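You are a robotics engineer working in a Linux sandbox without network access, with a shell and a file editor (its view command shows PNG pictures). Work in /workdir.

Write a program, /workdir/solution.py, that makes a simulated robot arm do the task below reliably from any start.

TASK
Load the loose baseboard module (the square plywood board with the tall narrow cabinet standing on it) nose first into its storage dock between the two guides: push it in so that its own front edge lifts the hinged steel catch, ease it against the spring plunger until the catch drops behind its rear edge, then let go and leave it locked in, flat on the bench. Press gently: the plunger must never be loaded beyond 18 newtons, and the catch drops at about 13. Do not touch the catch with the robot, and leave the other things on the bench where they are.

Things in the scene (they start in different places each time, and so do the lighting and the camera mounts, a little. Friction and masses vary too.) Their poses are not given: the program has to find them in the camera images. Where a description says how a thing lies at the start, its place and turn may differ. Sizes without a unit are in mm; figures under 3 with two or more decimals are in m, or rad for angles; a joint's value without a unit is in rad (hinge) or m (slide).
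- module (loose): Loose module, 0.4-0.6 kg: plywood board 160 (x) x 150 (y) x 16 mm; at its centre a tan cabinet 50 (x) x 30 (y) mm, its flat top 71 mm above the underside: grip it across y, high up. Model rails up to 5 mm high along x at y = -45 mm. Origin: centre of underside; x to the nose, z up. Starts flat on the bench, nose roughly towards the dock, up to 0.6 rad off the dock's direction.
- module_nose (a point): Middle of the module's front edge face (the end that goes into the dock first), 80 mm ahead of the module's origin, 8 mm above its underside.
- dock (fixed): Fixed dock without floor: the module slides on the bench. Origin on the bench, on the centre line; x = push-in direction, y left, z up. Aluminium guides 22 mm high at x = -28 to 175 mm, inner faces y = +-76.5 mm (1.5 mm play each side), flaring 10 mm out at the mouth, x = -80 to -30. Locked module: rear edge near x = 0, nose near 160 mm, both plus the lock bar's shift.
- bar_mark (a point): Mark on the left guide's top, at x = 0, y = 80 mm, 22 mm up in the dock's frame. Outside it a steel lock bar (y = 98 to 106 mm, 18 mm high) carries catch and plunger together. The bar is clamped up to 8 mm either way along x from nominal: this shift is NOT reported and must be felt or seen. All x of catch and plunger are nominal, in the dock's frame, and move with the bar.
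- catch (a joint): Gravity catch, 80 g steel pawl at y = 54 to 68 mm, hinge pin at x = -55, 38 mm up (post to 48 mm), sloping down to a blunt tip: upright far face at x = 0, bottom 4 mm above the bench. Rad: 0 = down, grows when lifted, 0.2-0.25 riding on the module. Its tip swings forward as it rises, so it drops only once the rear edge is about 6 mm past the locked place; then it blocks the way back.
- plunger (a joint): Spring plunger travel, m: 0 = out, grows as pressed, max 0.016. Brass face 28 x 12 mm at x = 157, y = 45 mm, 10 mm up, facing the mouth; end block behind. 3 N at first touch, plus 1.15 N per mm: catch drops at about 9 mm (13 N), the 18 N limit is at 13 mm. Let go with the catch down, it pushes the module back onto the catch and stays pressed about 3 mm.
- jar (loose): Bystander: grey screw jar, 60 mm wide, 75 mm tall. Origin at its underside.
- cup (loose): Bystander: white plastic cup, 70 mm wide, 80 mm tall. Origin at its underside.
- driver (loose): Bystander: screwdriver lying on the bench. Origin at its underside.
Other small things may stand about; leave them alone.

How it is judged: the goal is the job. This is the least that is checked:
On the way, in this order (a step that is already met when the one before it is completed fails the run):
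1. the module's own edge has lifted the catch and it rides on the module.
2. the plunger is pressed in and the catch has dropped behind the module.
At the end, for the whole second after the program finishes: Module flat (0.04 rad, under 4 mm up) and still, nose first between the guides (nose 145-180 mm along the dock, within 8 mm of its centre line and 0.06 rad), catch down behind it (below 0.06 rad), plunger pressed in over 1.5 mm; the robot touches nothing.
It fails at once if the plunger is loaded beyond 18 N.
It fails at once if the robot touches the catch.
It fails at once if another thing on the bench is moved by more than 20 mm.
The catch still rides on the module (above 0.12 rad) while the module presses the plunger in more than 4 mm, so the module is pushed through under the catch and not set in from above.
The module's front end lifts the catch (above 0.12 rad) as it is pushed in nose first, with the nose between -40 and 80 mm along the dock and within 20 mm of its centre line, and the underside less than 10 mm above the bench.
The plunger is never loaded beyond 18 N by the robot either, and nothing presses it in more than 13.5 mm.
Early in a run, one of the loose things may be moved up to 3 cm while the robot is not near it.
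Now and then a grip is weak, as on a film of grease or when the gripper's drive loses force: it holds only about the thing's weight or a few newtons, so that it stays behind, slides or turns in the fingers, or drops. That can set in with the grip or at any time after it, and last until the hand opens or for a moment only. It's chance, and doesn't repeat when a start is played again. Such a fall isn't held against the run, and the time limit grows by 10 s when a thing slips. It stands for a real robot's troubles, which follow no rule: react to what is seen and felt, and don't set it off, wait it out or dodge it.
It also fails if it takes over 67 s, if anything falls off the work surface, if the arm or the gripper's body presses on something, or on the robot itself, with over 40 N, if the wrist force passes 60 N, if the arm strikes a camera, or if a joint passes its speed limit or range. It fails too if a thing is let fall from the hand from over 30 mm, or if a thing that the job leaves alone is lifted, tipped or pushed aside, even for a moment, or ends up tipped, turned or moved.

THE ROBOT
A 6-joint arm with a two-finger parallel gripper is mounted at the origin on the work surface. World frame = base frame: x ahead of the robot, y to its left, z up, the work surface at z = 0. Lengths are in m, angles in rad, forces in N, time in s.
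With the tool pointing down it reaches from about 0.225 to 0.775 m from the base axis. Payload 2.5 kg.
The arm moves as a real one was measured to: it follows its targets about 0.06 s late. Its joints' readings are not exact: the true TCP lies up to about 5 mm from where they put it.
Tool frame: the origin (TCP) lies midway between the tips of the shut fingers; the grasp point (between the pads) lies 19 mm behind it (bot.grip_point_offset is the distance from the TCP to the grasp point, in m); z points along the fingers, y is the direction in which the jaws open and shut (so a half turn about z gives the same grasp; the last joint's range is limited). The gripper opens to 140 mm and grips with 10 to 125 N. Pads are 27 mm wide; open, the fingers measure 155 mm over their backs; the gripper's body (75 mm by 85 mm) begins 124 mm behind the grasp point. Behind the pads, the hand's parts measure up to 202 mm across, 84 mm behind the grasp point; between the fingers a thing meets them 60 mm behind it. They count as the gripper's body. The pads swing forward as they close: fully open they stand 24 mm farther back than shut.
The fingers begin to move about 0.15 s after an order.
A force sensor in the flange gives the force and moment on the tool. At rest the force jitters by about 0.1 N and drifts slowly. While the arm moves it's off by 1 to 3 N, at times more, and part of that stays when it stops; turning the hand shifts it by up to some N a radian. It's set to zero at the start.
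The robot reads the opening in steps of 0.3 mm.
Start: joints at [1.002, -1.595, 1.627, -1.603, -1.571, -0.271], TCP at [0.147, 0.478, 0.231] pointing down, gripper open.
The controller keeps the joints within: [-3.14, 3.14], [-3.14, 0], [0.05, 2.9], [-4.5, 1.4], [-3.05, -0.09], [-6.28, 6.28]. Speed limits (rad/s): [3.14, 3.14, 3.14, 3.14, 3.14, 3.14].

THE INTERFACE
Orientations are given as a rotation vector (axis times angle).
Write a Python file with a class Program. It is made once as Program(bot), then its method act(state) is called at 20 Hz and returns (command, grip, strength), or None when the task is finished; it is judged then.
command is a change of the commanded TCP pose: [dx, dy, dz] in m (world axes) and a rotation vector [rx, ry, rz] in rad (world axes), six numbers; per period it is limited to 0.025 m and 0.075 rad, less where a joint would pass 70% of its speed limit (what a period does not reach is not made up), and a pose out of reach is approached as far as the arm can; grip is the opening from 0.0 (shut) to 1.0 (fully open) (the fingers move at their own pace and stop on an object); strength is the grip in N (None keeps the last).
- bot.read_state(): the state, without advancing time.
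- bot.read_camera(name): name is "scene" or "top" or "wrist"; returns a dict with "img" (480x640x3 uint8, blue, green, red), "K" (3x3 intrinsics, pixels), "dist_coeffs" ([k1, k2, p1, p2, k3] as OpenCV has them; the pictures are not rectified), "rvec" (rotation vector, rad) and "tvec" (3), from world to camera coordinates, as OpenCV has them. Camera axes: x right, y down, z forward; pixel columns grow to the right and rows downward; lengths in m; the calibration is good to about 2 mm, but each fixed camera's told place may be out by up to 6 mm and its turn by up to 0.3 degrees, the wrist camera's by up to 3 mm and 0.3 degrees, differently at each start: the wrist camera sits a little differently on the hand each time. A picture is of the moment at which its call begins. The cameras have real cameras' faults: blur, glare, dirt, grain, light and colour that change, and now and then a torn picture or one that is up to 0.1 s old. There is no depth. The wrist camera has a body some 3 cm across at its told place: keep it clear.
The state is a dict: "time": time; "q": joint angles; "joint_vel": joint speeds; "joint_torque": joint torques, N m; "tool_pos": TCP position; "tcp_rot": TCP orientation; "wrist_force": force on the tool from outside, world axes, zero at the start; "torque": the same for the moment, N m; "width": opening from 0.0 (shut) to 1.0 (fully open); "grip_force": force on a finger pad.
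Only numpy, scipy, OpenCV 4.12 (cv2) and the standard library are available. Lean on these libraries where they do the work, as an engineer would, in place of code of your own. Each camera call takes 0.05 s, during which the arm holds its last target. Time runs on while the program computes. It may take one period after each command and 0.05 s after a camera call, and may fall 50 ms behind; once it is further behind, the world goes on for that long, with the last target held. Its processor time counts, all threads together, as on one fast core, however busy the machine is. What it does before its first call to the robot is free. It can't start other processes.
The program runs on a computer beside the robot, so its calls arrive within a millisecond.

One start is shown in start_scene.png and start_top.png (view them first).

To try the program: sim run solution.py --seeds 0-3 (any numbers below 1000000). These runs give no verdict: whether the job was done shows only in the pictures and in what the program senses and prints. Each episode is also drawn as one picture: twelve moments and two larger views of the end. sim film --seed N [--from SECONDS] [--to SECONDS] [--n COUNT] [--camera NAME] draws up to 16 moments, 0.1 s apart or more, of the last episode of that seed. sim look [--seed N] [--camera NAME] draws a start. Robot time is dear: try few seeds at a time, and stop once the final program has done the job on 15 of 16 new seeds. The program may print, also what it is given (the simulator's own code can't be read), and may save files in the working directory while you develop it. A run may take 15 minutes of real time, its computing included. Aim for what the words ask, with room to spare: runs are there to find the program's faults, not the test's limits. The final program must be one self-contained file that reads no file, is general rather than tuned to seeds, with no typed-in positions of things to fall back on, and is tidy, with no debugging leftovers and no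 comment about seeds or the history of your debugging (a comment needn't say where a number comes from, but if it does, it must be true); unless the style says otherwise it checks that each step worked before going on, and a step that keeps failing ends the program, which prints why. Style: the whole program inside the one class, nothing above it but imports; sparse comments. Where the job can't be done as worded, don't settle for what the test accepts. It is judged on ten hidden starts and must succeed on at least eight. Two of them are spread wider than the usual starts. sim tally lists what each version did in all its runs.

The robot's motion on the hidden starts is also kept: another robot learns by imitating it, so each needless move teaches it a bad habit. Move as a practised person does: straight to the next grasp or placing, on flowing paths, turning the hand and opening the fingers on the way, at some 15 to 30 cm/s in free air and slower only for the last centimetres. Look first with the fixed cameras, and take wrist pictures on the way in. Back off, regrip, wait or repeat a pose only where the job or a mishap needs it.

View /workdir/start_scene.png

View /workdir/start_top.png

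```bash
cd /workdir; ls -la; sim --help; sim run --help; sim look --help; sim film --help; nproc; python3 -c "import cv2,scipy,numpy;print(cv2.__version__,scipy.__version__,numpy.__version__)"
```

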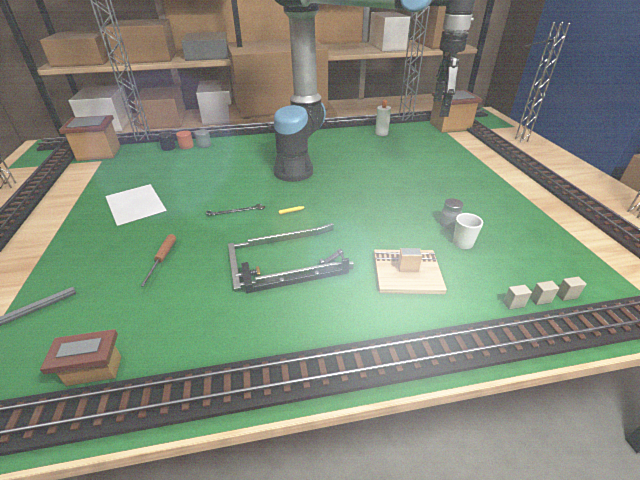

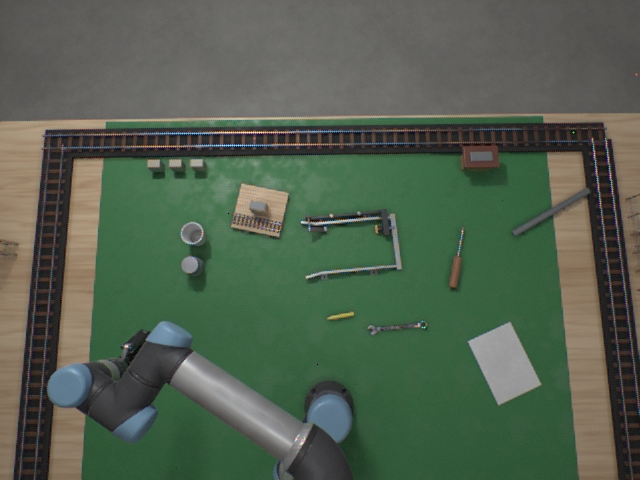

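```text
total 980
drwxr-xr-x  3 agent agent   4096 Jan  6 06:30 .
drwxr-xr-x 23 root  root    4096 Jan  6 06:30 ..
drwxr-xr-x  2 agent agent   4096 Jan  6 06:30 pics
-rw-r--r--  1 agent agent 575779 Jan  1  1970 start_scene.png
-rw-r--r--  1 agent agent 410666 Jan  1  1970 start_top.png
usage: sim [-h] {run,look,film,tally} ...

positional arguments:
  {run,look,film,tally}

options:
  -h, --help            show this help message and exit
usage: sim run [-h] [--seeds SEEDS] [--film] program

positional arguments:
  program

options:
  -h, --help     show this help message and exit
  --seeds SEEDS
  --film
usage: sim look [-h] [--seed SEED] [--camera CAMERA]

options:
  -h, --help       show this help message and exit
  --seed SEED
  --camera CAMERA
usage: sim film [-h] [--seed SEED] [--from START] [--to STOP] [--n N]
                [--camera CAMERA]

options:
  -h, --help       show this help message and exit
  --seed SEED
  --from START
  --to STOP
  --n N
  --camera CAMERA
4
4.12.0 1.16.1 2.3.5
```

```bash
cd /workdir; mkdir -p data; cat > probe.py <<'E'
import numpy as np, cv2, pickle, time, os
class Program:
    def __init__(s, bot):
        s.bot=bot
    def act(s, st):
        d={n:s.bot.read_camera(n) for n in ("top","scene","wrist")}
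        d['st']=st
        print(st); 
        for n in ("top","scene","wrist"): print(n,{k:v for k,v in d[n].items() if k!='img'})
        print([a for a in dir(s.bot) if a[0]!='_'], s.bot.grip_point_offset)
        pickle.dump(d,open('data/p_%d.pkl'%(time.time()*1000),'wb'))
        return None
E
sim run probe.py --seeds 0-0; ls data pics; sim look --seed 1 --camera top; sim look --seed 1 --camera wrist
```

```text
seed 0: ran (1.45 s)
  peaks (forces smoothed over 0.04 s; joint_speed as a share of its limit): {'wrist_N': 0.02, 'joint_speed': 0.0}
  printed:
    {'time': 0.0, 'q': array([ 1.0017  , -1.5945  ,  1.627212, -1.6035  , -1.5708  , -0.27132 ]), 'joint_vel': array([ 0.00181788, -0.00116431, -0.00441883, -0.00104114, -0.00314075,
           -0.00011959]), 'joint_torque': array([ 3.89440997e-02, -2.26014731e+01, -2.36906191e+01, -2.68059270e+00,
            5.91169791e-03,  1.90403757e-02]), 'tool_pos': array([0.14670291, 0.47799852, 0.23119296]), 'tcp_rot': array([ 2.52638538e+00,  1.86733529e+00, -1.01565790e-05]), 'wrist_force': array([0., 0., 0.]), 'torque': array([-5.66847797e-05, -7.97572960e-04,  4.82460178e-04]), 'grip_force': 0.0, 'width': 1.0001}
    top {'K': array([[461.06      ,   0.        , 322.1       ],
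           [  0.        , 460.91333333, 239.18666667],
           [  0.        ,   0.        ,   1.        ]]), 'dist_coeffs': array([ 7.630e-03, -4.988e-02, -9.000e-05, -4.700e-04,  3.309e-02]), 'rvec': array([ 2.11426779, -2.12956322,  0.20476997]), 'tvec': array([0.00712734, 0.51585058, 1.41123862])}
    scene {'K': array([[367.68,   0.  , 319.5 ],
           [  0.  , 367.68, 239.5 ],
           [  0.  ,   0.  ,   1.  ]]), 'dist_coeffs': array([0., 0., 0., 0., 0.]), 'rvec': array([ 1.82150219,  1.47226611, -0.70644981]), 'tvec': array([-0.12501963, -0.26402178,  1.39885914])}
    wrist {'K': array([[436.36,   0.  , 323.2 ],
           [  0.  , 435.76, 241.55],
           [  0.  ,   0.  ,   1.  ]]), 'dist_coeffs': array([-0.05506,  0.06144, -0.00035,  0.00123, -0.02112]), 'rvec': array([-2.86913773,  0.43195199,  0.05244567]), 'tvec': array([0.00369493, 0.45412053, 0.57989138])}
    ['MotionError', 'grip_point_offset', 'read_camera', 'read_state'] 0.0188
1 run
data:
p_1799217058961.pkl

pics:
picture: /workdir/pics/look_1.png
picture: /workdir/pics/look_2.png
```

```bash
cd /workdir; sed -i '/print/d' probe.py; sim run probe.py --seeds 1-11; ls data pics; cat > dump.py <<'E'
import pickle,glob,cv2,numpy as np
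from scipy.spatial.transform import Rotation as R
fs=sorted(glob.glob('data/p_*.pkl'))
for i,f in enumerate(fs):
    d=pickle.load(open(f,'rb'))
    for n in ('top','scene','wrist'):
        cv2.imwrite(f'data/{n}{i}.png',d[n]['img'])
        Rm=R.from_rotvec(d[n]['rvec']).as_matrix(); c=-Rm.T@d[n]['tvec']
        if n=='wrist':
            T=R.from_rotvec(d['st']['tcp_rot']).as_matrix()
            print(i,n,T.T@(c-d['st']['tool_pos']),(T.T@Rm.T).round(3).tolist())
        else: print(i,n,c.round(3),Rm[2].round(3))
for n in ('top','scene','wrist'):
    ims=[cv2.imread(f'data/{n}{i}.png') for i in range(12)]
    cv2.imwrite(f'data/all_{n}.png',np.vstack([np.hstack(ims[k:k+3]) for k in range(0,12,3)]))
E
python3 dump.py
```

View /workdir/data/all_top.png

View /workdir/data/all_scene.png

View /workdir/data/wrist0.png

```text
seed 1: ran (1.45 s)
  peaks (forces smoothed over 0.04 s; joint_speed as a share of its limit): {'wrist_N': 0.02, 'joint_speed': 0.0}
seed 2: ran (1.45 s)
  peaks (forces smoothed over 0.04 s; joint_speed as a share of its limit): {'wrist_N': 0.02, 'joint_speed': 0.0}
seed 3: ran (1.45 s)
  peaks (forces smoothed over 0.04 s; joint_speed as a share of its limit): {'wrist_N': 0.02, 'joint_speed': 0.0}
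seed 4: ran (1.45 s)
  peaks (forces smoothed over 0.04 s; joint_speed as a share of its limit): {'wrist_N': 0.02, 'joint_speed': 0.0}
seed 5: ran (1.45 s)
  peaks (forces smoothed over 0.04 s; joint_speed as a share of its limit): {'wrist_N': 0.02, 'joint_speed': 0.0}
seed 6: ran (1.45 s)
  peaks (forces smoothed over 0.04 s; joint_speed as a share of its limit): {'wrist_N': 0.02, 'joint_speed': 0.0}
seed 7: ran (1.45 s)
  peaks (forces smoothed over 0.04 s; joint_speed as a share of its limit): {'wrist_N': 0.02, 'joint_speed': 0.0}
seed 8: ran (1.45 s)
  peaks (forces smoothed over 0.04 s; joint_speed as a share of its limit): {'wrist_N': 0.02, 'joint_speed': 0.0}
seed 9: ran (1.45 s)
  peaks (forces smoothed over 0.04 s; joint_speed as a share of its limit): {'wrist_N': 0.02, 'joint_speed': 0.0}
seed 10: ran (1.45 s)
  peaks (forces smoothed over 0.04 s; joint_speed as a share of its limit): {'wrist_N': 0.02, 'joint_speed': 0.0}
seed 11: ran (1.45 s)
  peaks (forces smoothed over 0.04 s; joint_speed as a share of its limit): {'wrist_N': 0.02, 'joint_speed': 0.0}
11 run
data:
p_1799217058961.pkl
p_1799217087897.pkl
p_1799217090597.pkl
p_1799217091295.pkl
p_1799217091642.pkl
p_1799217098045.pkl
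p_1799217101249.pkl
p_1799217101267.pkl
p_1799217101896.pkl
p_1799217106623.pkl
p_1799217109230.pkl
p_1799217109532.pkl

pics:
look_1.png
look_2.png
0 top [0.239 0.007 1.483] [ 0.19  -0.002 -0.982]
0 scene [ 1.258 -0.149  0.662] [-0.766  0.17  -0.62 ]
0 wrist [ 0.08000996 -0.00312668 -0.22277303] [[-0.001, -0.971, -0.24], [1.0, -0.001, -0.0], [-0.0, -0.24, 0.971]]
1 top [0.221 0.017 1.505] [ 0.196  0.002 -0.981]
1 scene [ 1.261 -0.17   0.623] [-0.777  0.203 -0.596]
1 wrist [ 0.08000866 -0.00313232 -0.22276827] [[-0.001, -0.971, -0.24], [1.0, -0.001, -0.0], [-0.0, -0.24, 0.971]]
2 top [0.246 0.017 1.511] [ 0.169  0.007 -0.986]
2 scene [ 1.276 -0.158  0.649] [-0.77   0.165 -0.616]
2 wrist [ 0.08000742 -0.00312869 -0.22276701] [[-0.001, -0.971, -0.24], [1.0, -0.001, -0.0], [-0.0, -0.24, 0.971]]
3 top [0.233 0.034 1.51 ] [ 0.193 -0.019 -0.981]
3 scene [ 1.277 -0.143  0.647] [-0.774  0.15  -0.615]
3 wrist [ 0.08000436 -0.0031264  -0.22277192] [[-0.001, -0.971, -0.24], [1.0, -0.001, -0.0], [-0.0, -0.24, 0.971]]
4 top [0.222 0.004 1.508] [ 0.197  0.012 -0.98 ]
4 scene [ 1.274 -0.133  0.648] [-0.787  0.168 -0.594]
4 wrist [ 0.0800099  -0.00313349 -0.22276825] [[-0.001, -0.971, -0.24], [1.0, -0.001, -0.0], [-0.0, -0.24, 0.971]]
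5 top [0.231 0.029 1.496] [ 0.187 -0.015 -0.982]
5 scene [ 1.264 -0.161  0.647] [-0.772  0.178 -0.61 ]
5 wrist [ 0.08000279 -0.00313055 -0.22276836] [[-0.001, -0.971, -0.24], [1.0, -0.001, -0.0], [-0.0, -0.24, 0.971]]
6 top [0.258 0.003 1.498] [ 0.178 -0.002 -0.984]
6 scene [ 1.26  -0.155  0.654] [-0.767  0.185 -0.614]
6 wrist [ 0.08000927 -0.00314021 -0.22276806] [[-0.001, -0.971, -0.24], [1.0, -0.001, -0.0], [-0.0, -0.24, 0.971]]
7 top [0.218 0.008 1.489] [ 0.2    0.013 -0.98 ]
7 scene [ 1.252 -0.166  0.623] [-0.777  0.179 -0.603]
7 wrist [ 0.0800104  -0.00313529 -0.22276654] [[-0.001, -0.971, -0.24], [1.0, -0.001, -0.0], [-0.0, -0.24, 0.971]]
8 top [0.253 0.026 1.5  ] [ 0.177 -0.02  -0.984]
8 scene [ 1.291 -0.15   0.622] [-0.804  0.157 -0.573]
8 wrist [ 0.08000324 -0.00313247 -0.22276428] [[-0.001, -0.971, -0.24], [1.0, -0.001, -0.0], [-0.0, -0.24, 0.971]]
9 top [0.232 0.017 1.509] [ 0.197 -0.004 -0.98 ]
9 scene [ 1.265 -0.142  0.634] [-0.783  0.178 -0.596]
9 wrist [ 0.08000581 -0.00312581 -0.22278203] [[-0.001, -0.971, -0.24], [1.0, -0.001, -0.0], [-0.0, -0.24, 0.971]]
10 top [0.228 0.009 1.515] [ 0.188  0.011 -0.982]
10 scene [ 1.253 -0.133  0.647] [-0.776  0.151 -0.613]
10 wrist [ 0.08000349 -0.00312934 -0.22276348] [[-0.001, -0.971, -0.24], [1.0, -0.001, -0.0], [-0.0, -0.24, 0.971]]
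11 top [0.258 0.008 1.515] [ 0.159 -0.004 -0.987]
11 scene [ 1.261 -0.144  0.646] [-0.758  0.177 -0.628]
11 wrist [ 0.08000344 -0.00312927 -0.22277457] [[-0.001, -0.971, -0.24], [1.0, -0.001, -0.0], [-0.0, -0.24, 0.971]]
```

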